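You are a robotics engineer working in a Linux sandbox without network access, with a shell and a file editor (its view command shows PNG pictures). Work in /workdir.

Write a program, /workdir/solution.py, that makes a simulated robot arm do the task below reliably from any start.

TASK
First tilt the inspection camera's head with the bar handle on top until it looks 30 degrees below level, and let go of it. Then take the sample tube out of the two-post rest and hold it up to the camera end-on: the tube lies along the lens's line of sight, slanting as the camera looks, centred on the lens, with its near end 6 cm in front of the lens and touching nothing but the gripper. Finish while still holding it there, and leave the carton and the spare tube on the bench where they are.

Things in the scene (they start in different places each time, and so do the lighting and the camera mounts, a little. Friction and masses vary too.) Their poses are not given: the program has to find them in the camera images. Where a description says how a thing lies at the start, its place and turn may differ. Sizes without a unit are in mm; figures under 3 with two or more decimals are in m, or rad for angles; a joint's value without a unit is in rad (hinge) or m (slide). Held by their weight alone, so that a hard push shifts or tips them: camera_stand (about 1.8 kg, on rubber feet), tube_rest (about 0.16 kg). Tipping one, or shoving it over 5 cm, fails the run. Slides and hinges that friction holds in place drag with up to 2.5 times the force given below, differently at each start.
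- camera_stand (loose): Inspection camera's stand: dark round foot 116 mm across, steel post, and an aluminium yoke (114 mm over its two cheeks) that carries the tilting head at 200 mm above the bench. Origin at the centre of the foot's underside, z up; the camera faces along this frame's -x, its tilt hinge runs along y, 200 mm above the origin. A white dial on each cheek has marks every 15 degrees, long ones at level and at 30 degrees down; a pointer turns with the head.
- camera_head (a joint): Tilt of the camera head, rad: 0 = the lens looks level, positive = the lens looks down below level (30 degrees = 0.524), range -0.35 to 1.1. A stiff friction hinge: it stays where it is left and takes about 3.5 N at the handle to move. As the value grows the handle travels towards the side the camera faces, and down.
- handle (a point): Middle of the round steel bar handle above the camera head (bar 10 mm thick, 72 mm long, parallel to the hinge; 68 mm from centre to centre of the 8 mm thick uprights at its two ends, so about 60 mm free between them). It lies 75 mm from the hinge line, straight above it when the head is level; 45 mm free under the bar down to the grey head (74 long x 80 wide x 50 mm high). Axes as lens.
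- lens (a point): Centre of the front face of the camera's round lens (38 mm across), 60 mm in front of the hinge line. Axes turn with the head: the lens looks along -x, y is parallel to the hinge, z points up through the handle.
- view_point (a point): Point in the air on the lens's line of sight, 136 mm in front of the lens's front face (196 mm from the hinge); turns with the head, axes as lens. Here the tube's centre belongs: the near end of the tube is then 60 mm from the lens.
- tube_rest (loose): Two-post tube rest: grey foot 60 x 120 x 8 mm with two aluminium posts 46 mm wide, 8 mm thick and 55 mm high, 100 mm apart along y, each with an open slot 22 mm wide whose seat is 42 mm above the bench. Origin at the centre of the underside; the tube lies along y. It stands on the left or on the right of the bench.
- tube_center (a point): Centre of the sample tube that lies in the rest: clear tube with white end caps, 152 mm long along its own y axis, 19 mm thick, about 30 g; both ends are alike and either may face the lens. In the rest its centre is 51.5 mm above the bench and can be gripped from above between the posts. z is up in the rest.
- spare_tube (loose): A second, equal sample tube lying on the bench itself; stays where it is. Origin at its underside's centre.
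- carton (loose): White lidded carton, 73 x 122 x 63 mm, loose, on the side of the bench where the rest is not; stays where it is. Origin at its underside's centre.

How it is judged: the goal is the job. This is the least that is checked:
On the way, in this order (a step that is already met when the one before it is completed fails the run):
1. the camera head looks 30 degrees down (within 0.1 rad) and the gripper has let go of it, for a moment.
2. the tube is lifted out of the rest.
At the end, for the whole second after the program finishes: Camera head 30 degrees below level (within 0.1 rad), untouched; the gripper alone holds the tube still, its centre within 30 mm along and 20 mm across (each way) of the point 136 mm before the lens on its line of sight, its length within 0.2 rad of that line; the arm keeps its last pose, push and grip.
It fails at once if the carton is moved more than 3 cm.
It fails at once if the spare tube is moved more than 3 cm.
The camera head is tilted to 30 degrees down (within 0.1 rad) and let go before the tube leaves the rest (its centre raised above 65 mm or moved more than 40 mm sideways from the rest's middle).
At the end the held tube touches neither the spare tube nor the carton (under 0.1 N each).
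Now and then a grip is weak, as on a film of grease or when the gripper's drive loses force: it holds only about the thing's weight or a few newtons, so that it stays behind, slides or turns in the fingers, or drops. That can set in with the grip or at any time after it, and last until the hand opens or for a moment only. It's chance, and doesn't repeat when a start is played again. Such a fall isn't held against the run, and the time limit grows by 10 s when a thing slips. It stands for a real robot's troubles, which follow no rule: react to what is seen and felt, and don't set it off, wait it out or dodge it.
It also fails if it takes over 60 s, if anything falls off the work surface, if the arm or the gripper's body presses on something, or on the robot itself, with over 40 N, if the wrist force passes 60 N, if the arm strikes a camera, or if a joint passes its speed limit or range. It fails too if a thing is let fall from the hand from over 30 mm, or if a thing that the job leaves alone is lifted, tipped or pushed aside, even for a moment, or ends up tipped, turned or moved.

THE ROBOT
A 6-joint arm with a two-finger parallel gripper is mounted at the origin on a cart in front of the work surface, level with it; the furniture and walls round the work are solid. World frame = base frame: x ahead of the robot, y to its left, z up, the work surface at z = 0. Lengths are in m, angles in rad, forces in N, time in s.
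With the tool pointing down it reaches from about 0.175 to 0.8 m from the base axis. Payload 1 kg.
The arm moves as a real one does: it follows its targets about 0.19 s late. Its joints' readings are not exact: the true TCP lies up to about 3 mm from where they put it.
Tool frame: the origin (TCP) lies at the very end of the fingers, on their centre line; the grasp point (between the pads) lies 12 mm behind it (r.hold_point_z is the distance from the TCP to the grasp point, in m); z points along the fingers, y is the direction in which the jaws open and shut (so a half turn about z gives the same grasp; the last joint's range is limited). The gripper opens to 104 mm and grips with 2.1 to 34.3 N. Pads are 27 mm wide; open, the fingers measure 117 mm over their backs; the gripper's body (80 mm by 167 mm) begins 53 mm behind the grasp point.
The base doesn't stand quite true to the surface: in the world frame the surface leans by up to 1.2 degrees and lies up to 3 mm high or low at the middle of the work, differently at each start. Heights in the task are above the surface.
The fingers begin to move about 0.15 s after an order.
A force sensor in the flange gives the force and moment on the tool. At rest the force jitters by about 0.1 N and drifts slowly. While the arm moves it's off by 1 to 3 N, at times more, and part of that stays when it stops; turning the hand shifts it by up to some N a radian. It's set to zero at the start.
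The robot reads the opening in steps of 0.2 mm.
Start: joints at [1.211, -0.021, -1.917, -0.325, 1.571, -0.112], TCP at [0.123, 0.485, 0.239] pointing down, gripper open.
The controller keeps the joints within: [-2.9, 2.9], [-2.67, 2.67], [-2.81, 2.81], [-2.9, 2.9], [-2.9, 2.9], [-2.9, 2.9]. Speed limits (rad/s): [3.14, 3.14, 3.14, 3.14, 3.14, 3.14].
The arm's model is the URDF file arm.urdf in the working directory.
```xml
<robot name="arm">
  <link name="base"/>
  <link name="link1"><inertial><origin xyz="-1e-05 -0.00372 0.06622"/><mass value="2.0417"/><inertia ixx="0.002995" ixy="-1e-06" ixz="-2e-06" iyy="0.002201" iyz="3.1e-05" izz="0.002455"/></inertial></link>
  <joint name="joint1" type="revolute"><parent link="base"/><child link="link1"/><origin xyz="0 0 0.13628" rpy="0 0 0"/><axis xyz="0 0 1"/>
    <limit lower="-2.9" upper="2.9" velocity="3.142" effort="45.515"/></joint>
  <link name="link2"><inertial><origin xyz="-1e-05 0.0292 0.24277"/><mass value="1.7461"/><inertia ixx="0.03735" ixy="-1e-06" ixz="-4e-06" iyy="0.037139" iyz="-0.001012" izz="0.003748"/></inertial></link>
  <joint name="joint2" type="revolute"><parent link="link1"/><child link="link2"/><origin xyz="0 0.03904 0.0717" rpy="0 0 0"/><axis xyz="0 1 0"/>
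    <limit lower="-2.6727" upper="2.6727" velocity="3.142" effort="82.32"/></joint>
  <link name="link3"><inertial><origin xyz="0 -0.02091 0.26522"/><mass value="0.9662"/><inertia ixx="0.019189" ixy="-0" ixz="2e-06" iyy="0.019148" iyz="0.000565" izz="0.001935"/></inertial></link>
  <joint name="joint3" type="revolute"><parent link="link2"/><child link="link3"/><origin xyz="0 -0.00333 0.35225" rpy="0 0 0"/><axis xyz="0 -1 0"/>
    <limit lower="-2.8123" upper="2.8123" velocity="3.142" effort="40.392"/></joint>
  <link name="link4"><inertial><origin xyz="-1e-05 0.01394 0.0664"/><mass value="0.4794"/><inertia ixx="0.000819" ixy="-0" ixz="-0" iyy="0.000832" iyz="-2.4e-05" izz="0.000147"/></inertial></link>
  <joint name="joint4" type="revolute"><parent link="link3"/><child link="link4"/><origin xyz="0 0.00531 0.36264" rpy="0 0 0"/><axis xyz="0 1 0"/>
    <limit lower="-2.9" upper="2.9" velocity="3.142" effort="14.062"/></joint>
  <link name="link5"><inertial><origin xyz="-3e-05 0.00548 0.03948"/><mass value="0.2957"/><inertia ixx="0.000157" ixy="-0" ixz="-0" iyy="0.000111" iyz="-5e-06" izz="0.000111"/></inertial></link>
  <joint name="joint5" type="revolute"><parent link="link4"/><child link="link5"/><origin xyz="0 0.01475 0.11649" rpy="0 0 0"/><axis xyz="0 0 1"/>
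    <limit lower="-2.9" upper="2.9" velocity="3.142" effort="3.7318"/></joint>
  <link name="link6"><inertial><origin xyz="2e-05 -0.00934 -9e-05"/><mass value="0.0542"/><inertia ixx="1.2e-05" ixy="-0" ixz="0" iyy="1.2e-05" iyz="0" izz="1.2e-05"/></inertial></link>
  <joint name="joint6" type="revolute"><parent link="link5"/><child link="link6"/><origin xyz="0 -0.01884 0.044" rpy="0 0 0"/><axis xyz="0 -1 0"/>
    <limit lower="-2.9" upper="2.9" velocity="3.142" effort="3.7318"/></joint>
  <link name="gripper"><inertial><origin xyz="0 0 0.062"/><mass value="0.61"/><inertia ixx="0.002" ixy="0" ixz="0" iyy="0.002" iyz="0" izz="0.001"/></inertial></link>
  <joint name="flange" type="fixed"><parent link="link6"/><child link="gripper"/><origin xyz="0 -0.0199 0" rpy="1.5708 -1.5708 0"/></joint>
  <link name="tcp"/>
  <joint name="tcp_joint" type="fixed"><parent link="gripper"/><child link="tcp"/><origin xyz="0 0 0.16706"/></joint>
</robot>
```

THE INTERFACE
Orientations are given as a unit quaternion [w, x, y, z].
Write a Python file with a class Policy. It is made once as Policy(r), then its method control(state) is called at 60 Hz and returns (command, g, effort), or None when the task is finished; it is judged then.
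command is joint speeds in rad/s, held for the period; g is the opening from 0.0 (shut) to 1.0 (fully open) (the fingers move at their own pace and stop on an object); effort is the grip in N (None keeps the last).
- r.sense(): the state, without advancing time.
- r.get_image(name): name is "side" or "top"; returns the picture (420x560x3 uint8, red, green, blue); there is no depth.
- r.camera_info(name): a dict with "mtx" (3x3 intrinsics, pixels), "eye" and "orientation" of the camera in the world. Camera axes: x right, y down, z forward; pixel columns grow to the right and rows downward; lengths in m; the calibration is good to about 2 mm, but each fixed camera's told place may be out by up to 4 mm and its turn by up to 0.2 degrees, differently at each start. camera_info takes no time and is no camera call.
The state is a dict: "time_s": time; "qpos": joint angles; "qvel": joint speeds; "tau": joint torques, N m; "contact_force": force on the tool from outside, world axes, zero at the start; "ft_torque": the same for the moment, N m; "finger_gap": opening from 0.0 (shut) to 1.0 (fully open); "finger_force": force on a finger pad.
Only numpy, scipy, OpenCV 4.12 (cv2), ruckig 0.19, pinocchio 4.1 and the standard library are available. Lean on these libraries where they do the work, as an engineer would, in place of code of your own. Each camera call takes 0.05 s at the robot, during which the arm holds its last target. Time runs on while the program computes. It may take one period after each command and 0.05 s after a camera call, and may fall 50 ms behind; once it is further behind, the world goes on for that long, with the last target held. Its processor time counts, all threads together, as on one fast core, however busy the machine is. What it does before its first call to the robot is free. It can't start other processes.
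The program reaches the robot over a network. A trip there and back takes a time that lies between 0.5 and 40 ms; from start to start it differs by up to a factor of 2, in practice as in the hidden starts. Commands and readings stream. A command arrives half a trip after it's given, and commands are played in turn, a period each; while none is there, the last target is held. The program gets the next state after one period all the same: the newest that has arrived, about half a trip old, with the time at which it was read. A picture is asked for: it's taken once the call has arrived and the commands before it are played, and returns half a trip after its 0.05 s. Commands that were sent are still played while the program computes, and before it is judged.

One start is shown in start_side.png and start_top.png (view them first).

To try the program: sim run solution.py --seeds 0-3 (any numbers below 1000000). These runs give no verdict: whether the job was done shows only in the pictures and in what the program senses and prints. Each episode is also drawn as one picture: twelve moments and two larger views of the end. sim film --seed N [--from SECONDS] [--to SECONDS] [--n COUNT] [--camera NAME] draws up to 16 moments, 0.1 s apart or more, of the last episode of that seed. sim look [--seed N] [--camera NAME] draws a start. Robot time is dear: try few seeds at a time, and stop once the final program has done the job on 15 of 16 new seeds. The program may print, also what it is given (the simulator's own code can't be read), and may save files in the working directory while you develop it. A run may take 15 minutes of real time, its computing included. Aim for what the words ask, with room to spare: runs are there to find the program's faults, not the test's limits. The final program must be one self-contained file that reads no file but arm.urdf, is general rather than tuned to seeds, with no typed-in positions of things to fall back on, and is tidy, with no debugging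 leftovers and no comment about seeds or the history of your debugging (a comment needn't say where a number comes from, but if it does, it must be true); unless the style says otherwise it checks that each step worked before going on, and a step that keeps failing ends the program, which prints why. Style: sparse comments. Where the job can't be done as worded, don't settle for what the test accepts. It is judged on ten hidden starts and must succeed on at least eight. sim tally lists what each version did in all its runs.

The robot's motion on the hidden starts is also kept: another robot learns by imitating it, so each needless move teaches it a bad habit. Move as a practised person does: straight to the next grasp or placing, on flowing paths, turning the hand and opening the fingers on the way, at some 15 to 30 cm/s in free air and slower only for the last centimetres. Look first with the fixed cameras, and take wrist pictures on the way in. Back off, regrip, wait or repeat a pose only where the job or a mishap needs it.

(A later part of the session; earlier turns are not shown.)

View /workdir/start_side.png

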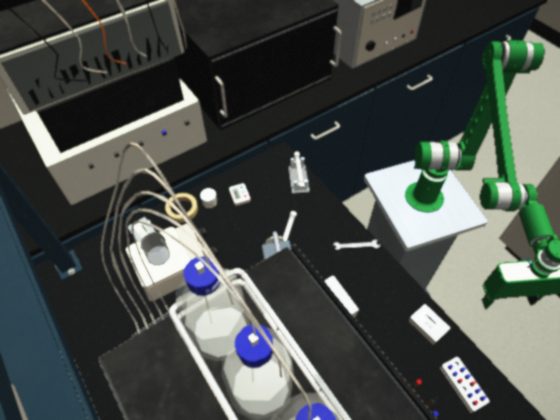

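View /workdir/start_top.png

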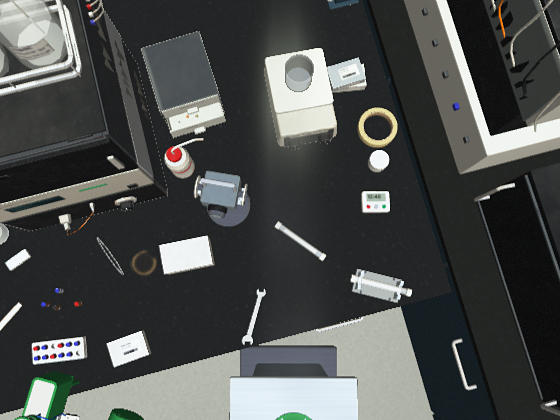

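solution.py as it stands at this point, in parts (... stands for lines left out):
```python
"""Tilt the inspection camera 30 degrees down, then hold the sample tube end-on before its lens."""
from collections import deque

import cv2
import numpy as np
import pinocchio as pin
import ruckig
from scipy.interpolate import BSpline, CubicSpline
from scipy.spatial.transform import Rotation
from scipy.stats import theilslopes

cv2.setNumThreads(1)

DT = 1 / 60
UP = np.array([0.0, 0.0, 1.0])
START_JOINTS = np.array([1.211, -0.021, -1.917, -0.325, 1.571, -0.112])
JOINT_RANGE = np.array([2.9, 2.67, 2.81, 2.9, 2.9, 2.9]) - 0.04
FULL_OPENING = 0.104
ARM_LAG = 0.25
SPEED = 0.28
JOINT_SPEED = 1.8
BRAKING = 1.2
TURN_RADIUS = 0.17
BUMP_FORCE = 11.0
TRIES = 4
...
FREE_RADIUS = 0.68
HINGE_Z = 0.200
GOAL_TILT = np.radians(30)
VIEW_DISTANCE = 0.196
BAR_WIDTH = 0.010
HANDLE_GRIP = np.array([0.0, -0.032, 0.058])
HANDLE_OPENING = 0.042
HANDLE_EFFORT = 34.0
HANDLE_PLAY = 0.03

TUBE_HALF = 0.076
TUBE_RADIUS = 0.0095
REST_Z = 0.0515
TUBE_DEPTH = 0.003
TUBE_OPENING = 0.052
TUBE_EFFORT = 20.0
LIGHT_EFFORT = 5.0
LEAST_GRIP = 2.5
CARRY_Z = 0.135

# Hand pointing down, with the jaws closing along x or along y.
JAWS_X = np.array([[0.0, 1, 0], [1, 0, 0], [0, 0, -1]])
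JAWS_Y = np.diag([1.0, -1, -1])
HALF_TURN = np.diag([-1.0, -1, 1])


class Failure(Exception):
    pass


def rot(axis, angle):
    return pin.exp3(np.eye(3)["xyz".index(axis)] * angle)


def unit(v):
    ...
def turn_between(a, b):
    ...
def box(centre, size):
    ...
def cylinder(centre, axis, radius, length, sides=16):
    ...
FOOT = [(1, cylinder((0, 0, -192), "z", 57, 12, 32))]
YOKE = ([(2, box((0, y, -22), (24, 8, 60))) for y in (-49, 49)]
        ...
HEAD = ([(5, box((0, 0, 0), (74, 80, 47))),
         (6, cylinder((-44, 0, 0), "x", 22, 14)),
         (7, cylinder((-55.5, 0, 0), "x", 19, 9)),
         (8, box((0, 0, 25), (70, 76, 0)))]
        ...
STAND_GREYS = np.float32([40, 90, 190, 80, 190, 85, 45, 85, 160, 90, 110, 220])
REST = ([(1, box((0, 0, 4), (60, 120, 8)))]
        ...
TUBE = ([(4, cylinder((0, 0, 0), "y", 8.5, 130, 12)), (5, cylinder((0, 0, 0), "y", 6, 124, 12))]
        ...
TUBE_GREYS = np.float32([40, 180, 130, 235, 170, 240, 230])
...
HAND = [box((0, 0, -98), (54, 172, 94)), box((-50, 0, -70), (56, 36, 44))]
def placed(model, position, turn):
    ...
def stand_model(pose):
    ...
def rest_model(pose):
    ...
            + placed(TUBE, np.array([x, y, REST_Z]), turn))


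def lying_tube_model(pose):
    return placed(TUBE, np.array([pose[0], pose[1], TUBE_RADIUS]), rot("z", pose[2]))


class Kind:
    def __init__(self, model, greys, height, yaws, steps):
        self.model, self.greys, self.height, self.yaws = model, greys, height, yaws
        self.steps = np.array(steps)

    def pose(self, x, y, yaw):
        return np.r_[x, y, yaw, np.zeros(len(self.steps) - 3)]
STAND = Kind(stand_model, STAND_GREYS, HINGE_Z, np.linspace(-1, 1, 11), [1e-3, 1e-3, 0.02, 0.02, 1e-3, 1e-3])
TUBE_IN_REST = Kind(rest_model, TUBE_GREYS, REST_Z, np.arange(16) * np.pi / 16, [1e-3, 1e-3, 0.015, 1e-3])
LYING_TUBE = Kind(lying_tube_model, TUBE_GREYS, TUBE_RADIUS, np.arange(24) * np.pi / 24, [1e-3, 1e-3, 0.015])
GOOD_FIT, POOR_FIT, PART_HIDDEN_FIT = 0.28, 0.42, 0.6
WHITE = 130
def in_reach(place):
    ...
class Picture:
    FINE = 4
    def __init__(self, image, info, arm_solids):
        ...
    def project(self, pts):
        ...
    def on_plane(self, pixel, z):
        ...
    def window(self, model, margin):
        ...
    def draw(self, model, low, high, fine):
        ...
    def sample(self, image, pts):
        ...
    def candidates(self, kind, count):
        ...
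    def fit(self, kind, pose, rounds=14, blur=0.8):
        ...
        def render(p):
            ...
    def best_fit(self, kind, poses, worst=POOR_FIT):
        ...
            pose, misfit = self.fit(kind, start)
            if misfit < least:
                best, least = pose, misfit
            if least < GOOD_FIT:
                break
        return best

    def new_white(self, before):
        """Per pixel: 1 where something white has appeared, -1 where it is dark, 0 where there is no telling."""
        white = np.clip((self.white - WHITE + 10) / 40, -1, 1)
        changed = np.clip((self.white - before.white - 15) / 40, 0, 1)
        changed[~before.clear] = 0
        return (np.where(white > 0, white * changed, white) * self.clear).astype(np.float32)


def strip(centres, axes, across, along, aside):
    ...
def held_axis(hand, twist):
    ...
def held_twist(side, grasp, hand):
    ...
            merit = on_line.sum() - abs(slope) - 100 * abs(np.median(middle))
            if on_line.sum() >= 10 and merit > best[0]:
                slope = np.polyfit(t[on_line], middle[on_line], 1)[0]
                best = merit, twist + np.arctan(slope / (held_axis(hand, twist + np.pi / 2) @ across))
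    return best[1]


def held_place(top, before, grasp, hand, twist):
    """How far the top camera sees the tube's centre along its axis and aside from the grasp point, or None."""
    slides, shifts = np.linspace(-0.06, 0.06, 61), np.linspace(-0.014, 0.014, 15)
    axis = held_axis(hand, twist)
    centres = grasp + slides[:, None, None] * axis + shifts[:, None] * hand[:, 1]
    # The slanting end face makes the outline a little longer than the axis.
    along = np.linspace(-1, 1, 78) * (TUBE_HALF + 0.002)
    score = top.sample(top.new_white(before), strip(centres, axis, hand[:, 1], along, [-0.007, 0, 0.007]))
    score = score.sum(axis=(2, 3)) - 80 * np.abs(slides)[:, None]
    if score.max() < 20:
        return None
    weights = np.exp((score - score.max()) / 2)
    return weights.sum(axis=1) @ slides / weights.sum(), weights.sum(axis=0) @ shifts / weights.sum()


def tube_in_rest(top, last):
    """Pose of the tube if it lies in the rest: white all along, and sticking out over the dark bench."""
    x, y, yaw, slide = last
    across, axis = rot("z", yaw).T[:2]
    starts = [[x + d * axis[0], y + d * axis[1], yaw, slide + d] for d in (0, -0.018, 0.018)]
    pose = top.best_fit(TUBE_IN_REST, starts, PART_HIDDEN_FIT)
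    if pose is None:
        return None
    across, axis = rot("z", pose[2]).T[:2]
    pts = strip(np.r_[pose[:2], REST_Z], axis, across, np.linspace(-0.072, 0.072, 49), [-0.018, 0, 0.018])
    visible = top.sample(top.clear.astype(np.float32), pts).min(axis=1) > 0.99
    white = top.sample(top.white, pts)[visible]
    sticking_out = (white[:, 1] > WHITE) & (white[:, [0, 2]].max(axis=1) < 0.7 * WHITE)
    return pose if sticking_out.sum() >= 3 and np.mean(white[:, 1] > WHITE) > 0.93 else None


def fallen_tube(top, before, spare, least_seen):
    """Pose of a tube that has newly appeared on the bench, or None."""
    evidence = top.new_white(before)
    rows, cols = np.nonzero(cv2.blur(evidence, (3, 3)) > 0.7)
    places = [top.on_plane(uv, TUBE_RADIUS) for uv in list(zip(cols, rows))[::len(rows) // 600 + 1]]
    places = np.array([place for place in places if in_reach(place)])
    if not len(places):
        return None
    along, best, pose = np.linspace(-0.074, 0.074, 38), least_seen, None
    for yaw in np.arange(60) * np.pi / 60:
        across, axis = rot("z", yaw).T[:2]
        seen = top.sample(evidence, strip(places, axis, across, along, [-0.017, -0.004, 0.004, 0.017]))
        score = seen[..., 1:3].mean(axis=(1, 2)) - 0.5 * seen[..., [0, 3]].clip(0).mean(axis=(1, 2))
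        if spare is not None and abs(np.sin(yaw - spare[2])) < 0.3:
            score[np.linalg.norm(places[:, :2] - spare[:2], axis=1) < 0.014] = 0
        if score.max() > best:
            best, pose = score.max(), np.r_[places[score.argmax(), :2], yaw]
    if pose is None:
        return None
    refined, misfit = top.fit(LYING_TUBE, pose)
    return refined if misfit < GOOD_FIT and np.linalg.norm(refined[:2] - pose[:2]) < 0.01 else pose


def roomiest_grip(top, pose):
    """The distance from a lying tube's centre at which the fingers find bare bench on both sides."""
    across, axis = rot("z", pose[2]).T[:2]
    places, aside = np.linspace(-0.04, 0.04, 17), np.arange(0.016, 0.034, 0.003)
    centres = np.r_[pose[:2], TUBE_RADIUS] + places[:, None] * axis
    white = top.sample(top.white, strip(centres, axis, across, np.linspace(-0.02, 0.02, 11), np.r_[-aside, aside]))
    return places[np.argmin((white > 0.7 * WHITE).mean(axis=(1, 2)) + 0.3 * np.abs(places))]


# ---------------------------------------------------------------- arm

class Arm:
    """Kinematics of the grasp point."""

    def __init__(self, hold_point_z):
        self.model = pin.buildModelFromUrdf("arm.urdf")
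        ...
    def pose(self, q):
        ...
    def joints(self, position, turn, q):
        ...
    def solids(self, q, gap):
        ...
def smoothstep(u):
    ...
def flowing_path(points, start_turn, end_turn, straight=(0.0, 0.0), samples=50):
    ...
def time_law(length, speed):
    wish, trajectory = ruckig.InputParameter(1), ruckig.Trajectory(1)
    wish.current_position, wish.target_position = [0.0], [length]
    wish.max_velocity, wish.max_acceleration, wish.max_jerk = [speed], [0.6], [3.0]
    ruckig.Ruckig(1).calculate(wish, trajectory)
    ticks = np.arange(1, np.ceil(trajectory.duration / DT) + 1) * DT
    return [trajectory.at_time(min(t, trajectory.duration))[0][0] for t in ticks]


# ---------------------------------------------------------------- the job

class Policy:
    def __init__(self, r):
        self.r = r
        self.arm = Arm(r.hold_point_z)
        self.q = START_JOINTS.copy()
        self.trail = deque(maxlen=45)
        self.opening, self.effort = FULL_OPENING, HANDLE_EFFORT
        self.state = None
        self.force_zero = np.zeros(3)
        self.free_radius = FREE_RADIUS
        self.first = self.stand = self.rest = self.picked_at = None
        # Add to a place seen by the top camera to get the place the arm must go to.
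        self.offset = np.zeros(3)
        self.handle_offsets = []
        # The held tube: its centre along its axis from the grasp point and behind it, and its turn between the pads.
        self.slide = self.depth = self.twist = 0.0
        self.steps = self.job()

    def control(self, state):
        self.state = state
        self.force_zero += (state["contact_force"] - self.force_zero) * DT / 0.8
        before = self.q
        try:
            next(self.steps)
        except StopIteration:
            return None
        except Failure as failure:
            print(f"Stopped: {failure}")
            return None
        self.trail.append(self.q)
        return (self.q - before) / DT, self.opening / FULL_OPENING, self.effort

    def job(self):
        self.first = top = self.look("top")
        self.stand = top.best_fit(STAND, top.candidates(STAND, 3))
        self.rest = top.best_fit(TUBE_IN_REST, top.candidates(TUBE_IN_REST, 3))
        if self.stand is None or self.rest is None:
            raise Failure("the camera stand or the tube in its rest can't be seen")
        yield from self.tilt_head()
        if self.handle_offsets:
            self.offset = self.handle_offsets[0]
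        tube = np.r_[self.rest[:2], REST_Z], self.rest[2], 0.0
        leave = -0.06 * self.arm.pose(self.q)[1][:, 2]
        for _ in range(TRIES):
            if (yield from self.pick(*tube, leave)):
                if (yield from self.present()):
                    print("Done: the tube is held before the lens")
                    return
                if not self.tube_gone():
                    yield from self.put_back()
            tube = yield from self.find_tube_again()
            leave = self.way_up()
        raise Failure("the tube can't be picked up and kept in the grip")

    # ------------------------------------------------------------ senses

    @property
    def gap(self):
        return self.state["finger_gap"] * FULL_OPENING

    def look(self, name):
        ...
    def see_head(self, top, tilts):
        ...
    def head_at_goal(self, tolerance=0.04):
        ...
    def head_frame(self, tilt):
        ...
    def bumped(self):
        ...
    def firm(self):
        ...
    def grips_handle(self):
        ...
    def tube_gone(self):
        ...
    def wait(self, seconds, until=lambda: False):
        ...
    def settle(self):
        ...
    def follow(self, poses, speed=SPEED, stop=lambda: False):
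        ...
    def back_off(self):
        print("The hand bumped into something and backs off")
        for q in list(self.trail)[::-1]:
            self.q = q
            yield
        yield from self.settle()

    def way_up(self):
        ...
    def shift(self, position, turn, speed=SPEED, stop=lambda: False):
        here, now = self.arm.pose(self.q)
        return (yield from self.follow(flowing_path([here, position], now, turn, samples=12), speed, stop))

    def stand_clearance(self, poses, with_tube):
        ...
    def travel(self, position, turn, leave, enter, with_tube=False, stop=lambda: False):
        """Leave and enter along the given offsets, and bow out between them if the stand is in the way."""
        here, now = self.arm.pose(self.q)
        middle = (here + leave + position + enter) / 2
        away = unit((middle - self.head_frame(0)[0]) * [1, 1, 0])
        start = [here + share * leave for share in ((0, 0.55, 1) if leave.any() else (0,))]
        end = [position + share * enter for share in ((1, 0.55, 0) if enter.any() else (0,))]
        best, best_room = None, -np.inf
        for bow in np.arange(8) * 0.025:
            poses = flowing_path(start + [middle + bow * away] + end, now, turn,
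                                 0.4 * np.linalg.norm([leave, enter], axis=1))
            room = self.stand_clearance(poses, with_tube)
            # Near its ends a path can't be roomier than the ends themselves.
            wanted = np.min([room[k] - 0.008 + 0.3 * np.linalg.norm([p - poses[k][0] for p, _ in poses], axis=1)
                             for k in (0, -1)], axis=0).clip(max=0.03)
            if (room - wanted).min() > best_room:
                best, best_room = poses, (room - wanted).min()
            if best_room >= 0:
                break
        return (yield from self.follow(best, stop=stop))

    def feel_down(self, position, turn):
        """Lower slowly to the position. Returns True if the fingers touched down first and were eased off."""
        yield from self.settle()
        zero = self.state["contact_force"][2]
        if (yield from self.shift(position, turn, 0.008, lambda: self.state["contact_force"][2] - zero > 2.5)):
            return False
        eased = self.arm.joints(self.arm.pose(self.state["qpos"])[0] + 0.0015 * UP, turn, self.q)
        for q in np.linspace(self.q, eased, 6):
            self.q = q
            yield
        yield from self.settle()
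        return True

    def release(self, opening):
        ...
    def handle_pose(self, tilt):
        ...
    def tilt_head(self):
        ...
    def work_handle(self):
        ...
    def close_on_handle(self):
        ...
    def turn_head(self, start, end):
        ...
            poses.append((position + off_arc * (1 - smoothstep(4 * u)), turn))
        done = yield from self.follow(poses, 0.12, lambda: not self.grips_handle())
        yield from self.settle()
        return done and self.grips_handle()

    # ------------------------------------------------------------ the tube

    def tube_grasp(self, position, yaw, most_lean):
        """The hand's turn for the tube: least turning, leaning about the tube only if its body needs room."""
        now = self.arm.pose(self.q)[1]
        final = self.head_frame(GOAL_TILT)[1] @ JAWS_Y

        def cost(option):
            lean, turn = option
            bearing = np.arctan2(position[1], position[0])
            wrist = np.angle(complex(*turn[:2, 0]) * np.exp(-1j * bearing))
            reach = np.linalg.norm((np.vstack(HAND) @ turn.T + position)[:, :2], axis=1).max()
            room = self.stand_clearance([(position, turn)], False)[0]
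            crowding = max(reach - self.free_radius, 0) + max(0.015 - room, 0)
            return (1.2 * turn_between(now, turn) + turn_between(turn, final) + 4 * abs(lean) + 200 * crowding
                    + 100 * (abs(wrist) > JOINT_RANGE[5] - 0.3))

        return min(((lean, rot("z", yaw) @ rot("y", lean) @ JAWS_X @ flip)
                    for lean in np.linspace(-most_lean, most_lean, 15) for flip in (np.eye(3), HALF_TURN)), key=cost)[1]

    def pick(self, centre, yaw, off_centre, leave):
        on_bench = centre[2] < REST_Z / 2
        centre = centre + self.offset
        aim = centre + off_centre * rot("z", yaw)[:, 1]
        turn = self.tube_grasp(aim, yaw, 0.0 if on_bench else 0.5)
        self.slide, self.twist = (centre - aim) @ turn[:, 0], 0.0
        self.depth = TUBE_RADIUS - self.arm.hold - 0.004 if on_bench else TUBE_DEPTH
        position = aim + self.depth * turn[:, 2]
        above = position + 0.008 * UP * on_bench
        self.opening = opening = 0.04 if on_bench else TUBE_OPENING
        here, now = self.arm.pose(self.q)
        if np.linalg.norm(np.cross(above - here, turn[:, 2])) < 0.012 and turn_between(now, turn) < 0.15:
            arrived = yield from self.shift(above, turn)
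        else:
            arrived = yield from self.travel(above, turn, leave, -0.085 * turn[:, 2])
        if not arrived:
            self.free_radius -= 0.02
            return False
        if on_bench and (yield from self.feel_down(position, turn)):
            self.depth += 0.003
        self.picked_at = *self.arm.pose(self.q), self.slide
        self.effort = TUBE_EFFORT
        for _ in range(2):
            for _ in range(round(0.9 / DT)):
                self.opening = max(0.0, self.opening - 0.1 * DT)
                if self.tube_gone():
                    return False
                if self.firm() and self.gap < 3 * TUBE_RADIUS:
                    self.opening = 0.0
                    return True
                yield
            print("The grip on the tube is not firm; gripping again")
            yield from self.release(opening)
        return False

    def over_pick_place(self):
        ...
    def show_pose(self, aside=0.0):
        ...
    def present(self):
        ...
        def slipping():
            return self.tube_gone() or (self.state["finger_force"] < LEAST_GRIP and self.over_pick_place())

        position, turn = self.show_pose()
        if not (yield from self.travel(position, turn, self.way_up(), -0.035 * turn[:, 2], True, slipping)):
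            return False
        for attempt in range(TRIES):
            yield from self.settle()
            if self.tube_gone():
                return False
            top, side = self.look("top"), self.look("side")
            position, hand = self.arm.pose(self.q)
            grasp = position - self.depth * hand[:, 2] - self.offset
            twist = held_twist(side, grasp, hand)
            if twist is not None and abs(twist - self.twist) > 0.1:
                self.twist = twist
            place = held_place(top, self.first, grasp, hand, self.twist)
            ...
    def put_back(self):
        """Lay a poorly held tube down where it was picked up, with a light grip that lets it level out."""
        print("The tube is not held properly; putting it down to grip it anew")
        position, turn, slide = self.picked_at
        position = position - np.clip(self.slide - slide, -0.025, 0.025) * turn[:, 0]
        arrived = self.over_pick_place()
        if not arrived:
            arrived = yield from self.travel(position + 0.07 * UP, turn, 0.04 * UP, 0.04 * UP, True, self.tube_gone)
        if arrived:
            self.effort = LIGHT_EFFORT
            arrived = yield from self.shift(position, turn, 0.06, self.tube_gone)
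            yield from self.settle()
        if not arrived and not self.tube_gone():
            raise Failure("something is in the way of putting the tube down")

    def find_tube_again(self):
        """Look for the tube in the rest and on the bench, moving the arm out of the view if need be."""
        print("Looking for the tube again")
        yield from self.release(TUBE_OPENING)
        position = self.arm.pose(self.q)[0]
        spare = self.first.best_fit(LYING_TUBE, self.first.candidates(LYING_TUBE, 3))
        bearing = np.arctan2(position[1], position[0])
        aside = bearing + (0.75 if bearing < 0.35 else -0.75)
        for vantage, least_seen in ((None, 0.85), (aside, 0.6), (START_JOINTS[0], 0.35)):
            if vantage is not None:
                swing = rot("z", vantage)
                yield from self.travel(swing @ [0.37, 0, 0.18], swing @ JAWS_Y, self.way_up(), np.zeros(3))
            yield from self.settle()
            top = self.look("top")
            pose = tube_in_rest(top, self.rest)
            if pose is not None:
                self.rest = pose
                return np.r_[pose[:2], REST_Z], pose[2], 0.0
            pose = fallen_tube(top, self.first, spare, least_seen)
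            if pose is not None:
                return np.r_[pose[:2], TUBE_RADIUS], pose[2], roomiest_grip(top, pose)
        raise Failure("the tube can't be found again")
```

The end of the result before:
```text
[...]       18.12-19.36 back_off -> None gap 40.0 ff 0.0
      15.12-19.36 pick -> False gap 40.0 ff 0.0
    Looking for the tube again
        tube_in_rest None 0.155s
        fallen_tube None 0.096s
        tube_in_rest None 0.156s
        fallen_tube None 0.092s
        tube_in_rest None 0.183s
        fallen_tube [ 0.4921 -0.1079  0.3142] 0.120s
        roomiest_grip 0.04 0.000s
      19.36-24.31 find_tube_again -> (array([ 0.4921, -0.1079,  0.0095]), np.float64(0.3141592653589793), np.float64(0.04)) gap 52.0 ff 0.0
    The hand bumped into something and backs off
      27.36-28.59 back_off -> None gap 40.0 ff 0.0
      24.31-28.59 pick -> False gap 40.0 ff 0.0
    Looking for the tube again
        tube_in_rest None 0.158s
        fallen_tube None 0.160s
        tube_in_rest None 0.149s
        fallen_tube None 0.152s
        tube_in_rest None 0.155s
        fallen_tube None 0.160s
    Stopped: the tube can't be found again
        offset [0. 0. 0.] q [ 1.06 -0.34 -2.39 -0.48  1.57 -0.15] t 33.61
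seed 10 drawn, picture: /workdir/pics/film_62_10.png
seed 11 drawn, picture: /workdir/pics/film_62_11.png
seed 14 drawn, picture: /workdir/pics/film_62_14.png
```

```bash
cd /workdir; cat > dev/e3.py <<'E'
import sys,pickle;sys.path.insert(0,'.')
from solution import *
rows=[]
for s in sys.argv[1:]:
    log,ex=pickle.load(open(f'dev/data/r{s}.pkl','rb'));pics=[p for p in ex['pics'] if p[0]=='top' and p[1] in('find_tube_again',)]
    pics=[ex['pics'][0]]+pics[:3]+[p for p in ex['pics'] if p[0]=='top'][-1:];row=[]
    for p in pics:
        P=Picture(p[2],p[3],[]);u,v=P.project(np.r_[ex['rp'][:2],0.]).astype(int)
        k=(45,4) if p is not pics[-1] else (90,2)
        row.append(cv2.resize(p[2][v-k[0]:v+k[0],u-k[0]:u+k[0],::-1],None,fx=k[1],fy=k[1],interpolation=cv2.INTER_CUBIC))
    rows.append(np.hstack(row+[row[0]*0]*(5-len(row))))
cv2.imwrite('pics/z.png',np.vstack(rows))
E
python3 dev/e3.py 10 14 11; mkdir -p dev/keep; cp dev/data/r{10,14,11,4,2}.pkl dev/keep/
```

View /workdir/pics/z.png

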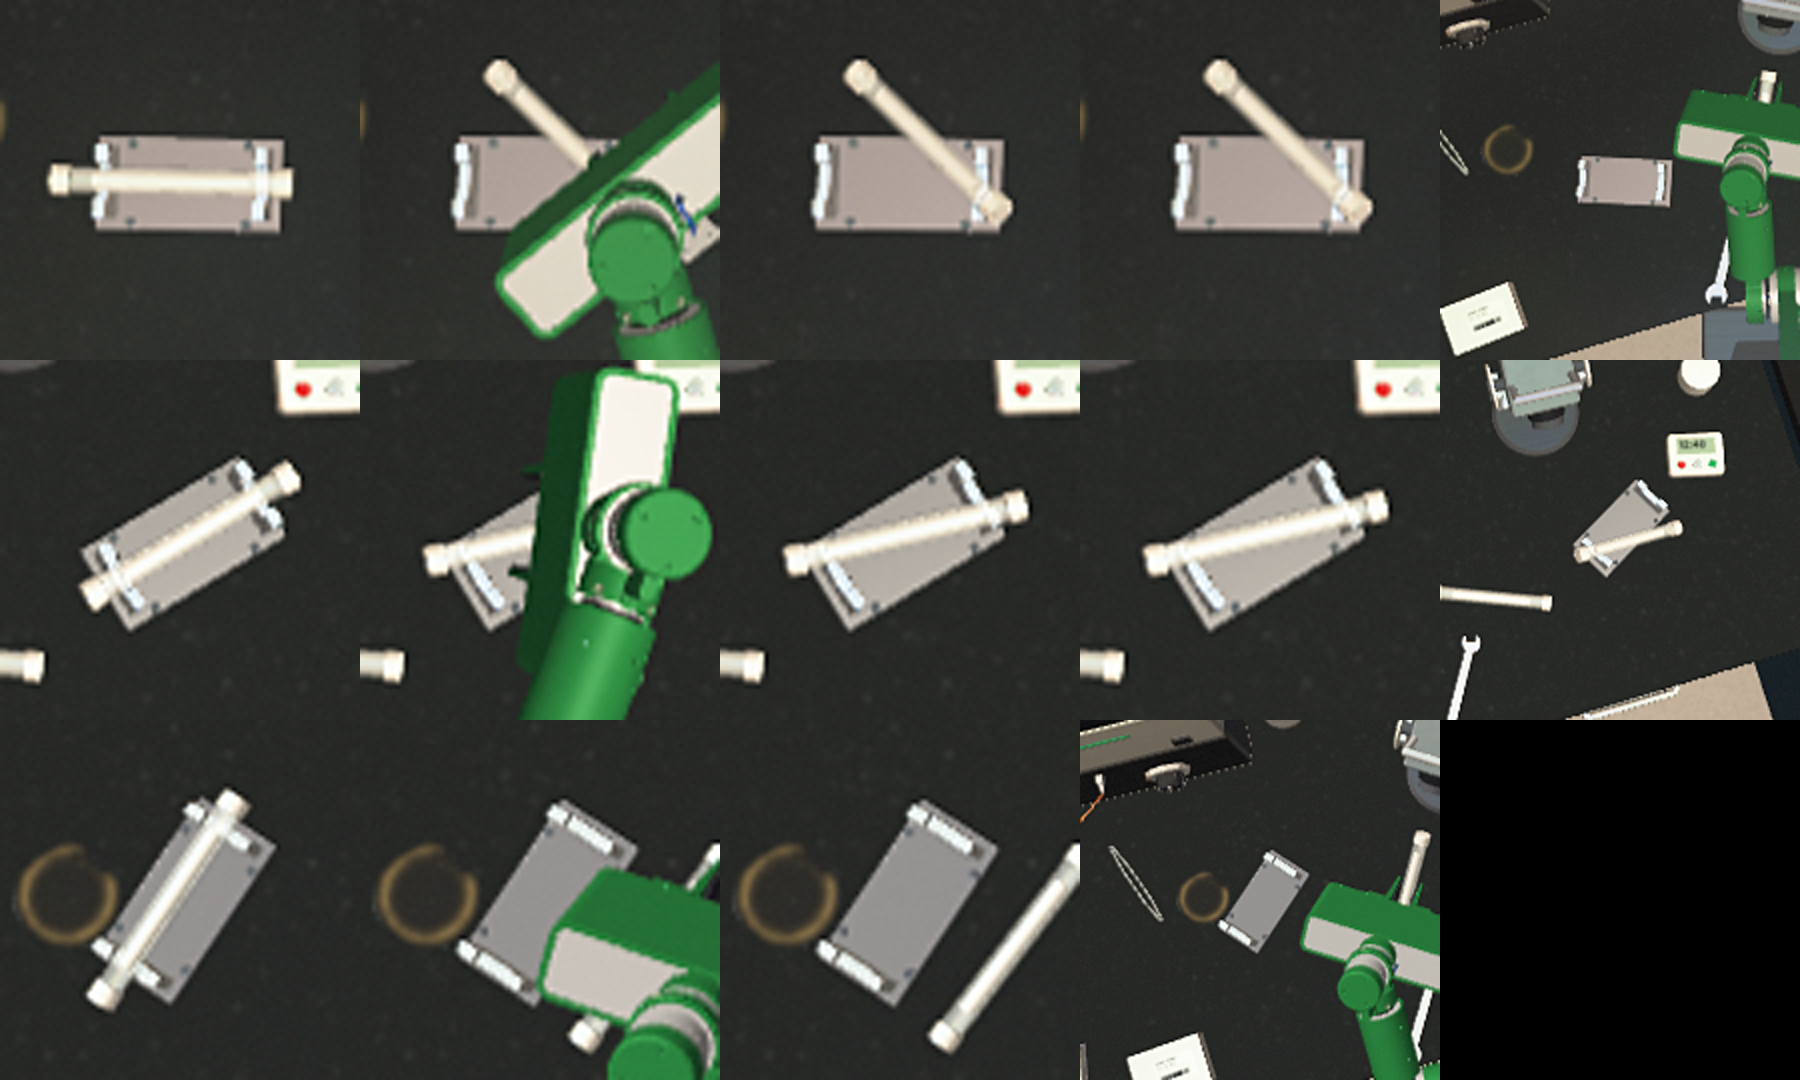

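```bash
cd /workdir; python3 - <<'E'
s=open('solution.py').read()
def rep(a,b):
    global s
    assert s.count(a)==1,(a,s.count(a)); s=s.replace(a,b)
def cut(a,b,new):
    global s
    i=s.index(a);j=s.index(b,i) if b else len(s);s=s[:i]+new+s[j:]
cut("    def new_white","def strip",'''
class Backdrop:
    """The first top picture with the tube painted out, to tell where the tube shows later."""

    def __init__(self, top, rest):
        model, whole = rest_model(rest), (0 * top.size, top.size, 1)
        full, bare = top.draw(model, *whole), top.draw(model[:len(REST)], *whole)
        self.tube_white = np.median(top.white[full == 5])
        behind = np.select([bare == 0, bare == 1], [np.percentile(top.white, 25), np.median(top.white[full == 1])],
                           self.tube_white)
        painted = cv2.dilate((full > 3).astype(np.uint8), np.ones((3, 3))) > 0
        self.white = np.where(top.clear, np.where(painted, behind, top.white), self.tube_white)

    def evidence(self, top):
        """Per pixel: 1 where it looks like tube, -1 where it looks as before, 0 where there is no telling."""
        contrast = np.maximum(self.tube_white - self.white, 1)
        vote = np.clip(4 * (top.white - self.white) / contrast - 2, -1, 1)
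        return (vote * np.clip((contrast - 10) / 40, 0, 1) * top.clear).astype(np.float32)


''')
cut("def held_place","def tube_in_rest",'''def soft_peak(score, *grids):
    """Weighted mean of each grid's values round the score's peak."""
    weights = np.exp((score - score.max()) / 2)
    return [np.sum(weights * values) / weights.sum() for values in np.meshgrid(*grids, indexing="ij")]


def held_place(top, backdrop, grasp, hand, slide, twist):
    """How far the top camera sees the tube's centre along its axis and aside from the grasp point, or None."""
    slides, shifts = np.linspace(-0.06, 0.06, 61), np.linspace(-0.014, 0.014, 15)
    axis = held_axis(hand, twist)
    centres = grasp + slides[:, None, None] * axis + shifts[:, None] * hand[:, 1]
    # The slanting end face makes the outline a little longer than the axis.
    along = np.linspace(-1, 1, 78) * (TUBE_HALF + 0.002)
    score = top.sample(backdrop.evidence(top), strip(centres, axis, hand[:, 1], along, [-0.007, 0, 0.007]))
    score = score.sum(axis=(2, 3))
    if np.ptp(score) < 20:
        return None
    return soft_peak(score - 200 * np.abs(slides - slide)[:, None] - (shifts / 0.006)**2, slides, shifts)


''')
cut("def fallen_tube","# ---------------------------------------------------------------- arm",'''def fallen_tube(top, backdrop, spare, least_seen):
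    """Pixels of the two ends of a tube that has newly appeared, or None."""
    evidence = backdrop.evidence(top)

    def match(places, yaw):
        across, axis = rot("z", yaw).T[:2]
        along, aside = np.linspace(-0.075, 0.075, 51), [-0.016, -0.004, 0.004, 0.016]
        seen = top.sample(evidence, strip(places, axis, across, along, aside))
        return seen[..., 1:3].mean(axis=(-2, -1)) - 0.5 * seen[..., [0, 3]].clip(0).mean(axis=(-2, -1))

    rows, cols = np.nonzero(cv2.blur(evidence, (3, 3)) > 0.3)
    places = [top.on_plane(uv, TUBE_RADIUS) for uv in list(zip(cols, rows))[::len(rows) // 500 + 1]]
    places = np.array([place for place in places if in_reach(place)])
    if not len(places):
        return None
    yaws = np.arange(48) * np.pi / 48
    score = np.array([match(places, yaw) for yaw in yaws])
    if spare is not None:
        parallel, near = np.abs(np.sin(yaws - spare[2])) < 0.3, np.linalg.norm(places[:, :2] - spare[:2], axis=1) < 0.014
        score[np.outer(parallel, near)] = -1
    i, j = np.unravel_index(score.argmax(), score.shape)
    across, axis = rot("z", yaws[i]).T[:2]
    turns, slides, shifts = np.linspace(-0.08, 0.08, 9), np.linspace(-0.02, 0.02, 21), np.linspace(-0.006, 0.006, 9)
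    nearby = places[j] + slides[:, None, None] * axis + shifts[:, None] * across
    score = np.array([match(nearby, yaws[i] + turn) for turn in turns])
    if score.max() < least_seen:
        return None
    turn, slide, shift = soft_peak(100 * score, turns, slides, shifts)
    centre, half = places[j] + slide * axis + shift * across, TUBE_HALF * rot("z", yaws[i] + turn)[:, 1]
    return top.project(np.array([centre - half, centre + half]))


class Relief:
    """Heights of the things on the bench that a fallen tube may lie on."""

    def __init__(self, stand, rest, spare):
        self.foot = stand[:2]
        self.solids = rest_model(rest)[:len(REST)] + (lying_tube_model(spare) if spare is not None else [])

    def height(self, pts):
        flat = pts[..., :2].reshape(-1, 2)
        z = np.where(np.linalg.norm(flat - self.foot, axis=1) < 0.058, 0.014, 0.0)
        for _, solid in self.solids:
            sides = ConvexHull(solid[:, :2]).equations
            z = np.maximum(z, solid[:, 2].max() * np.all(flat @ sides[:, :2].T + sides[:, 2] < 0, axis=1))
        return z.reshape(pts.shape[:-1])

    def settle(self, top, pixels):
        """Centre and axis of a tube seen between two pixels: of the lies its supports allow, the one that fits."""
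        share = np.linspace(0, 1, 39)
        a, b = np.meshgrid(np.arange(19), np.arange(20, 39))
        best, least = None, np.inf
        for guess in ((0.01, 0.01), (0.01, 0.07), (0.07, 0.01), (0.06, 0.06)):
            heights = np.array(guess)
            for _ in range(3):
                ends = np.array([top.on_plane(pixel, z) for pixel, z in zip(pixels, heights)])
                across = unit(np.cross(ends[1] - ends[0], UP))
                under = self.height(strip(ends[0], ends[1] - ends[0], across, share, [-0.006, 0, 0.006])).max(axis=1)
                # It rests on the pair of points, one each side of its centre, that holds the centre highest.
                slope = (under[b] - under[a]) / (share[b] - share[a])
                middle = under[a] + slope * (0.5 - share[a])
                k = np.unravel_index(middle.argmax(), middle.shape)
                heights = middle[k] + TUBE_RADIUS + slope[k] * np.array([-0.5, 0.5])
            mismatch = np.abs(heights - ends[:, 2]).max() - 0.02 * heights.mean()
            if mismatch < least:
                best, least = np.c_[ends[:, :2], heights], mismatch
        return best.mean(axis=0), unit(best[1] - best[0])

    def grip(self, top, centre, axis):
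        """Where along a fallen tube the fingers find most room, and how deep they can take it."""
        across = unit(np.cross(axis, UP))
        places, aside = np.linspace(-0.035, 0.035, 15), np.arange(0.012, 0.032, 0.004)
        pts = strip(centre + places[:, None] * axis, axis, across, np.linspace(-0.018, 0.018, 10), np.r_[-aside, aside])
        ground = self.height(pts)
        tip_room = (pts[..., 2] - ground).min(axis=(1, 2)) - 0.004
        unknown = (top.sample(top.white, pts * [1, 1, 0]) > WHITE) & (ground == 0)
        cost = 20 * np.maximum(0.006 - tip_room, 0) + 0.5 * unknown[..., [1, 2, 3, 6, 7, 8]].mean(axis=(1, 2))
        k = np.argmin(cost + 0.4 * np.abs(places))
        return places[k], np.clip(tip_room[k], 0.0, 0.018)


''')
rep("from scipy.spatial.transform","from scipy.spatial import ConvexHull\nfrom scipy.spatial.transform")
rep("from collections import deque\n","from collections import deque, namedtuple\n")
rep('''class Failure(Exception):
    pass
''','''# Where a tube lies, how far from its centre to grip it, and how far its axis goes behind the grasp point.
Tube = namedtuple("Tube", "centre axis off_centre depth fallen")


class Failure(Exception):
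    pass
''')
rep('''class Kind:''','''def resting_tube(pose):
    return Tube(np.r_[pose[:2], REST_Z], rot("z", pose[2])[:, 1], 0.0, TUBE_DEPTH, False)


class Kind:''')
rep("self.first = self.stand","self.first = self.backdrop = self.stand")
cut("        yield from self.tilt_head()\n","    # ------------------------------------------------------------ senses",'''        self.backdrop = Backdrop(top, self.rest)
        yield from self.tilt_head()
        if self.handle_offsets:
            self.offset = self.handle_offsets[0]
        tube, leave = resting_tube(self.rest), -0.06 * self.arm.pose(self.q)[1][:, 2]
        for _ in range(TRIES):
            picked = yield from self.pick(tube, leave)
            if picked and (yield from self.present()):
                print("Done: the tube is held before the lens")
                return
            put_back = picked and not self.tube_gone() and (yield from self.put_back())
            yield from self.release(FALLEN_OPENING if tube.fallen else TUBE_OPENING)
            if not put_back:
                tube = yield from self.find_tube_again()
            leave = self.way_up()
        raise Failure("the tube can't be picked up and kept in the grip")

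''')
rep("TUBE_EFFORT = 20.0\n","FALLEN_OPENING = 0.040\nTUBE_EFFORT = 20.0\n")
cut("        best, best_room = None","    def feel_down",'''        options = []
        for bow in np.arange(5) * 0.03:
            poses = flowing_path(start + [middle + bow * away] + end, now, turn,
                                 0.4 * np.linalg.norm([leave, enter], axis=1))
            room = self.stand_clearance(poses, with_tube)
            # Near its ends a path can't be roomier than the ends themselves.
            plan = np.array([p[:2] for p, _ in poses])
            wanted = np.min([room[k] - 0.01 + 0.25 * np.linalg.norm(plan - plan[k], axis=1) for k in (0, -1)], axis=0)
            lacking = max((wanted.clip(max=0.03) - room).max(), 0)
            options.append((lacking + 0.05 * bow, poses))
            if not lacking:
                break
        return (yield from self.follow(min(options, key=lambda option: option[0])[1], stop=stop))

''')
rep("def tube_grasp(self, position, yaw, most_lean):","def tube_grasp(self, position, axis, most_lean):")
rep('''        return min(((lean, rot("z", yaw) @ rot("y", lean) @ JAWS_X @ flip)''','''        across = unit(np.cross(axis, UP))
        frame = np.c_[across, axis, np.cross(across, axis)]
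        return min(((lean, frame @ rot("y", lean) @ JAWS_X @ flip)''')
cut("    def pick(self","        here, now = self.arm.pose(self.q)\n        if np.linalg.norm(np.cross(above",'''    def pick(self, tube, leave):
        aim = tube.centre + self.offset + tube.off_centre * tube.axis
        turn = self.tube_grasp(aim, tube.axis, 0.0 if tube.fallen else 0.5)
        self.slide, self.depth, self.twist = -tube.off_centre * tube.axis @ turn[:, 0], tube.depth, 0.0
        position = aim + self.depth * turn[:, 2]
        above = position + 0.008 * UP * tube.fallen
        self.opening = opening = FALLEN_OPENING if tube.fallen else TUBE_OPENING
''')
rep('''        if on_bench and (yield from self.feel_down(position, turn)):
            self.depth += 0.003
''','''        if tube.fallen:
            yield from self.feel_down(position, turn)
''')
rep('''"""Lower slowly to the position. Returns True if the fingers touched down first and were eased off."""''','''"""Lower slowly to the position; if the fingers touch down first, ease them off."""''')
rep('''- zero > 2.5)):
            return False''','''- zero > 2.5)):
            return''')
rep('''        yield from self.settle()
        return True

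    def release''','''        yield from self.settle()

    def release''')
rep("held_place(top, self.first, grasp, hand, self.twist)","held_place(top, self.backdrop, grasp, hand, self.slide, self.twist)")
rep('''            raise Failure("something is in the way of putting the tube down")
''','''            raise Failure("something is in the way of putting the tube down")
        return not self.tube_gone()
''')
cut("    def find_tube_again",None,'''    def find_tube_again(self):
        """Look for the tube in the rest and round about, moving the arm out of the view if need be."""
        print("Looking for the tube again")
        spare = self.first.best_fit(LYING_TUBE, self.first.candidates(LYING_TUBE, 3))
        bearing = np.arctan2(*self.arm.pose(self.q)[0][1::-1])
        aside = bearing + (0.75 if bearing < 0.35 else -0.75)
        for vantage, least_seen in ((None, 0.88), (aside, 0.65), (START_JOINTS[0], 0.35)):
            if vantage is not None:
                swing = rot("z", vantage)
                yield from self.travel(swing @ [0.37, 0, 0.18], swing @ JAWS_Y, self.way_up(), np.zeros(3))
            yield from self.settle()
            top = self.look("top")
            pose = tube_in_rest(top, self.rest)
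            if pose is not None:
                self.rest = pose
                return resting_tube(pose)
            ends = fallen_tube(top, self.backdrop, spare, least_seen)
            if ends is not None:
                relief = Relief(self.stand, self.rest, spare)
                centre, axis = relief.settle(top, ends)
                off_centre, tip_room = relief.grip(top, centre, axis)
                return Tube(centre, axis, off_centre, tip_room - self.arm.hold, True)
        raise Failure("the tube can't be found again")
''')
open('solution.py','w').write(s)
w=open('dev/wrap.py').read().replace(" roomiest_grip","");open('dev/wrap.py','w').write(w)
E
cat > dev/t5.py <<'E'
import sys,pickle,time,glob;sys.path.insert(0,'.')
from solution import *
np.set_printoptions(precision=3,suppress=True,linewidth=200)
A=Arm(.0115);ims=[]
for f in sorted(glob.glob('dev/keep/*')):
    log,ex=pickle.load(open(f,'rb'));pics=ex['pics']
    mk=lambda p:Picture(p[2],p[3],A.solids(p[4],p[5]))
    first=mk(pics[0]);B=Backdrop(first,ex['rp']);spare=first.best_fit(LYING_TUBE,first.candidates(LYING_TUBE,3))
    for p in [p for p in pics if p[1]=='find_tube_again'][-7:][-2:]+[p for p in pics if p[1]=='find_tube_again'][1:2]*('14' in f):
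        top=mk(p);t=time.process_time();th=[x for x in(.88,.8,.7,.65,.5,.35) if fallen_tube(top,B,spare,x) is not None]
        if not th: print(f,None);continue
        t=time.process_time();e=fallen_tube(top,B,spare,.35);R=Relief(ex['sp'],ex['rp'],spare);c,a=R.settle(top,e)
        print(f,th[0],c,a,np.array(R.grip(top,c,a)),round(time.process_time()-t,2),B.tube_white)
        u,v=e.mean(0).astype(int);row=[]
        for src in(top.rgb[...,::-1],np.dstack([B.evidence(top)*127+127]*3)):
            im=cv2.resize(src[v-50:v+50,u-50:u+50].astype(np.uint8),None,fx=3,fy=3,interpolation=cv2.INTER_CUBIC)
            for k in(-1,0,1): cv2.circle(im,tuple(((top.project(c+k*.076*a)-[u-50,v-50]+.5)*3-.5).round().astype(int)),2,(0,0,255),-1)
            row.append(im)
        ims.append(np.hstack(row))
ims+= [ims[0]*0]*(-len(ims)%3)
cv2.imwrite('pics/z.png',np.vstack([np.hstack(ims[i:i+3]) for i in range(0,len(ims),3)]))
E
OMP_NUM_THREADS=1 python3 dev/t5.py
```

View /workdir/pics/z.png

```text
dev/keep/r10.pkl 0.35 [0.417 0.22  0.042] [-0.634 -0.671  0.385] [0.    0.018] 0.15 205.0
dev/keep/r10.pkl 0.35 [0.417 0.22  0.042] [-0.633 -0.671  0.385] [0.    0.018] 0.18 205.0
dev/keep/r11.pkl None
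dev/keep/r11.pkl 0.88 [0.396 0.237 0.009] [-0.808  0.589  0.   ] [0.    0.005] 0.32 216.0
dev/keep/r14.pkl 0.35 [ 0.478 -0.114  0.065] [-0.269  0.963  0.   ] [0.    0.018] 0.26 223.0
dev/keep/r14.pkl 0.35 [ 0.478 -0.113  0.065] [-0.27   0.963  0.   ] [0.    0.018] 0.33 223.0
dev/keep/r14.pkl 0.65 [ 0.483 -0.105  0.065] [-0.212  0.977  0.   ] [0.    0.018] 0.16 223.0
dev/keep/r2.pkl 0.8 [ 0.466 -0.026  0.009] [-0.934 -0.358  0.   ] [0.    0.005] 0.19 223.5
dev/keep/r2.pkl 0.88 [ 0.465 -0.026  0.009] [-0.935 -0.354  0.   ] [0.    0.005] 0.19 223.5
dev/keep/r4.pkl 0.35 [0.459 0.065 0.027] [-0.966 -0.134  0.219] [0.025 0.006] 0.1 235.0
dev/keep/r4.pkl 0.8 [0.465 0.064 0.025] [-0.965 -0.168  0.2  ] [-0.02   0.013] 0.17 235.0
```

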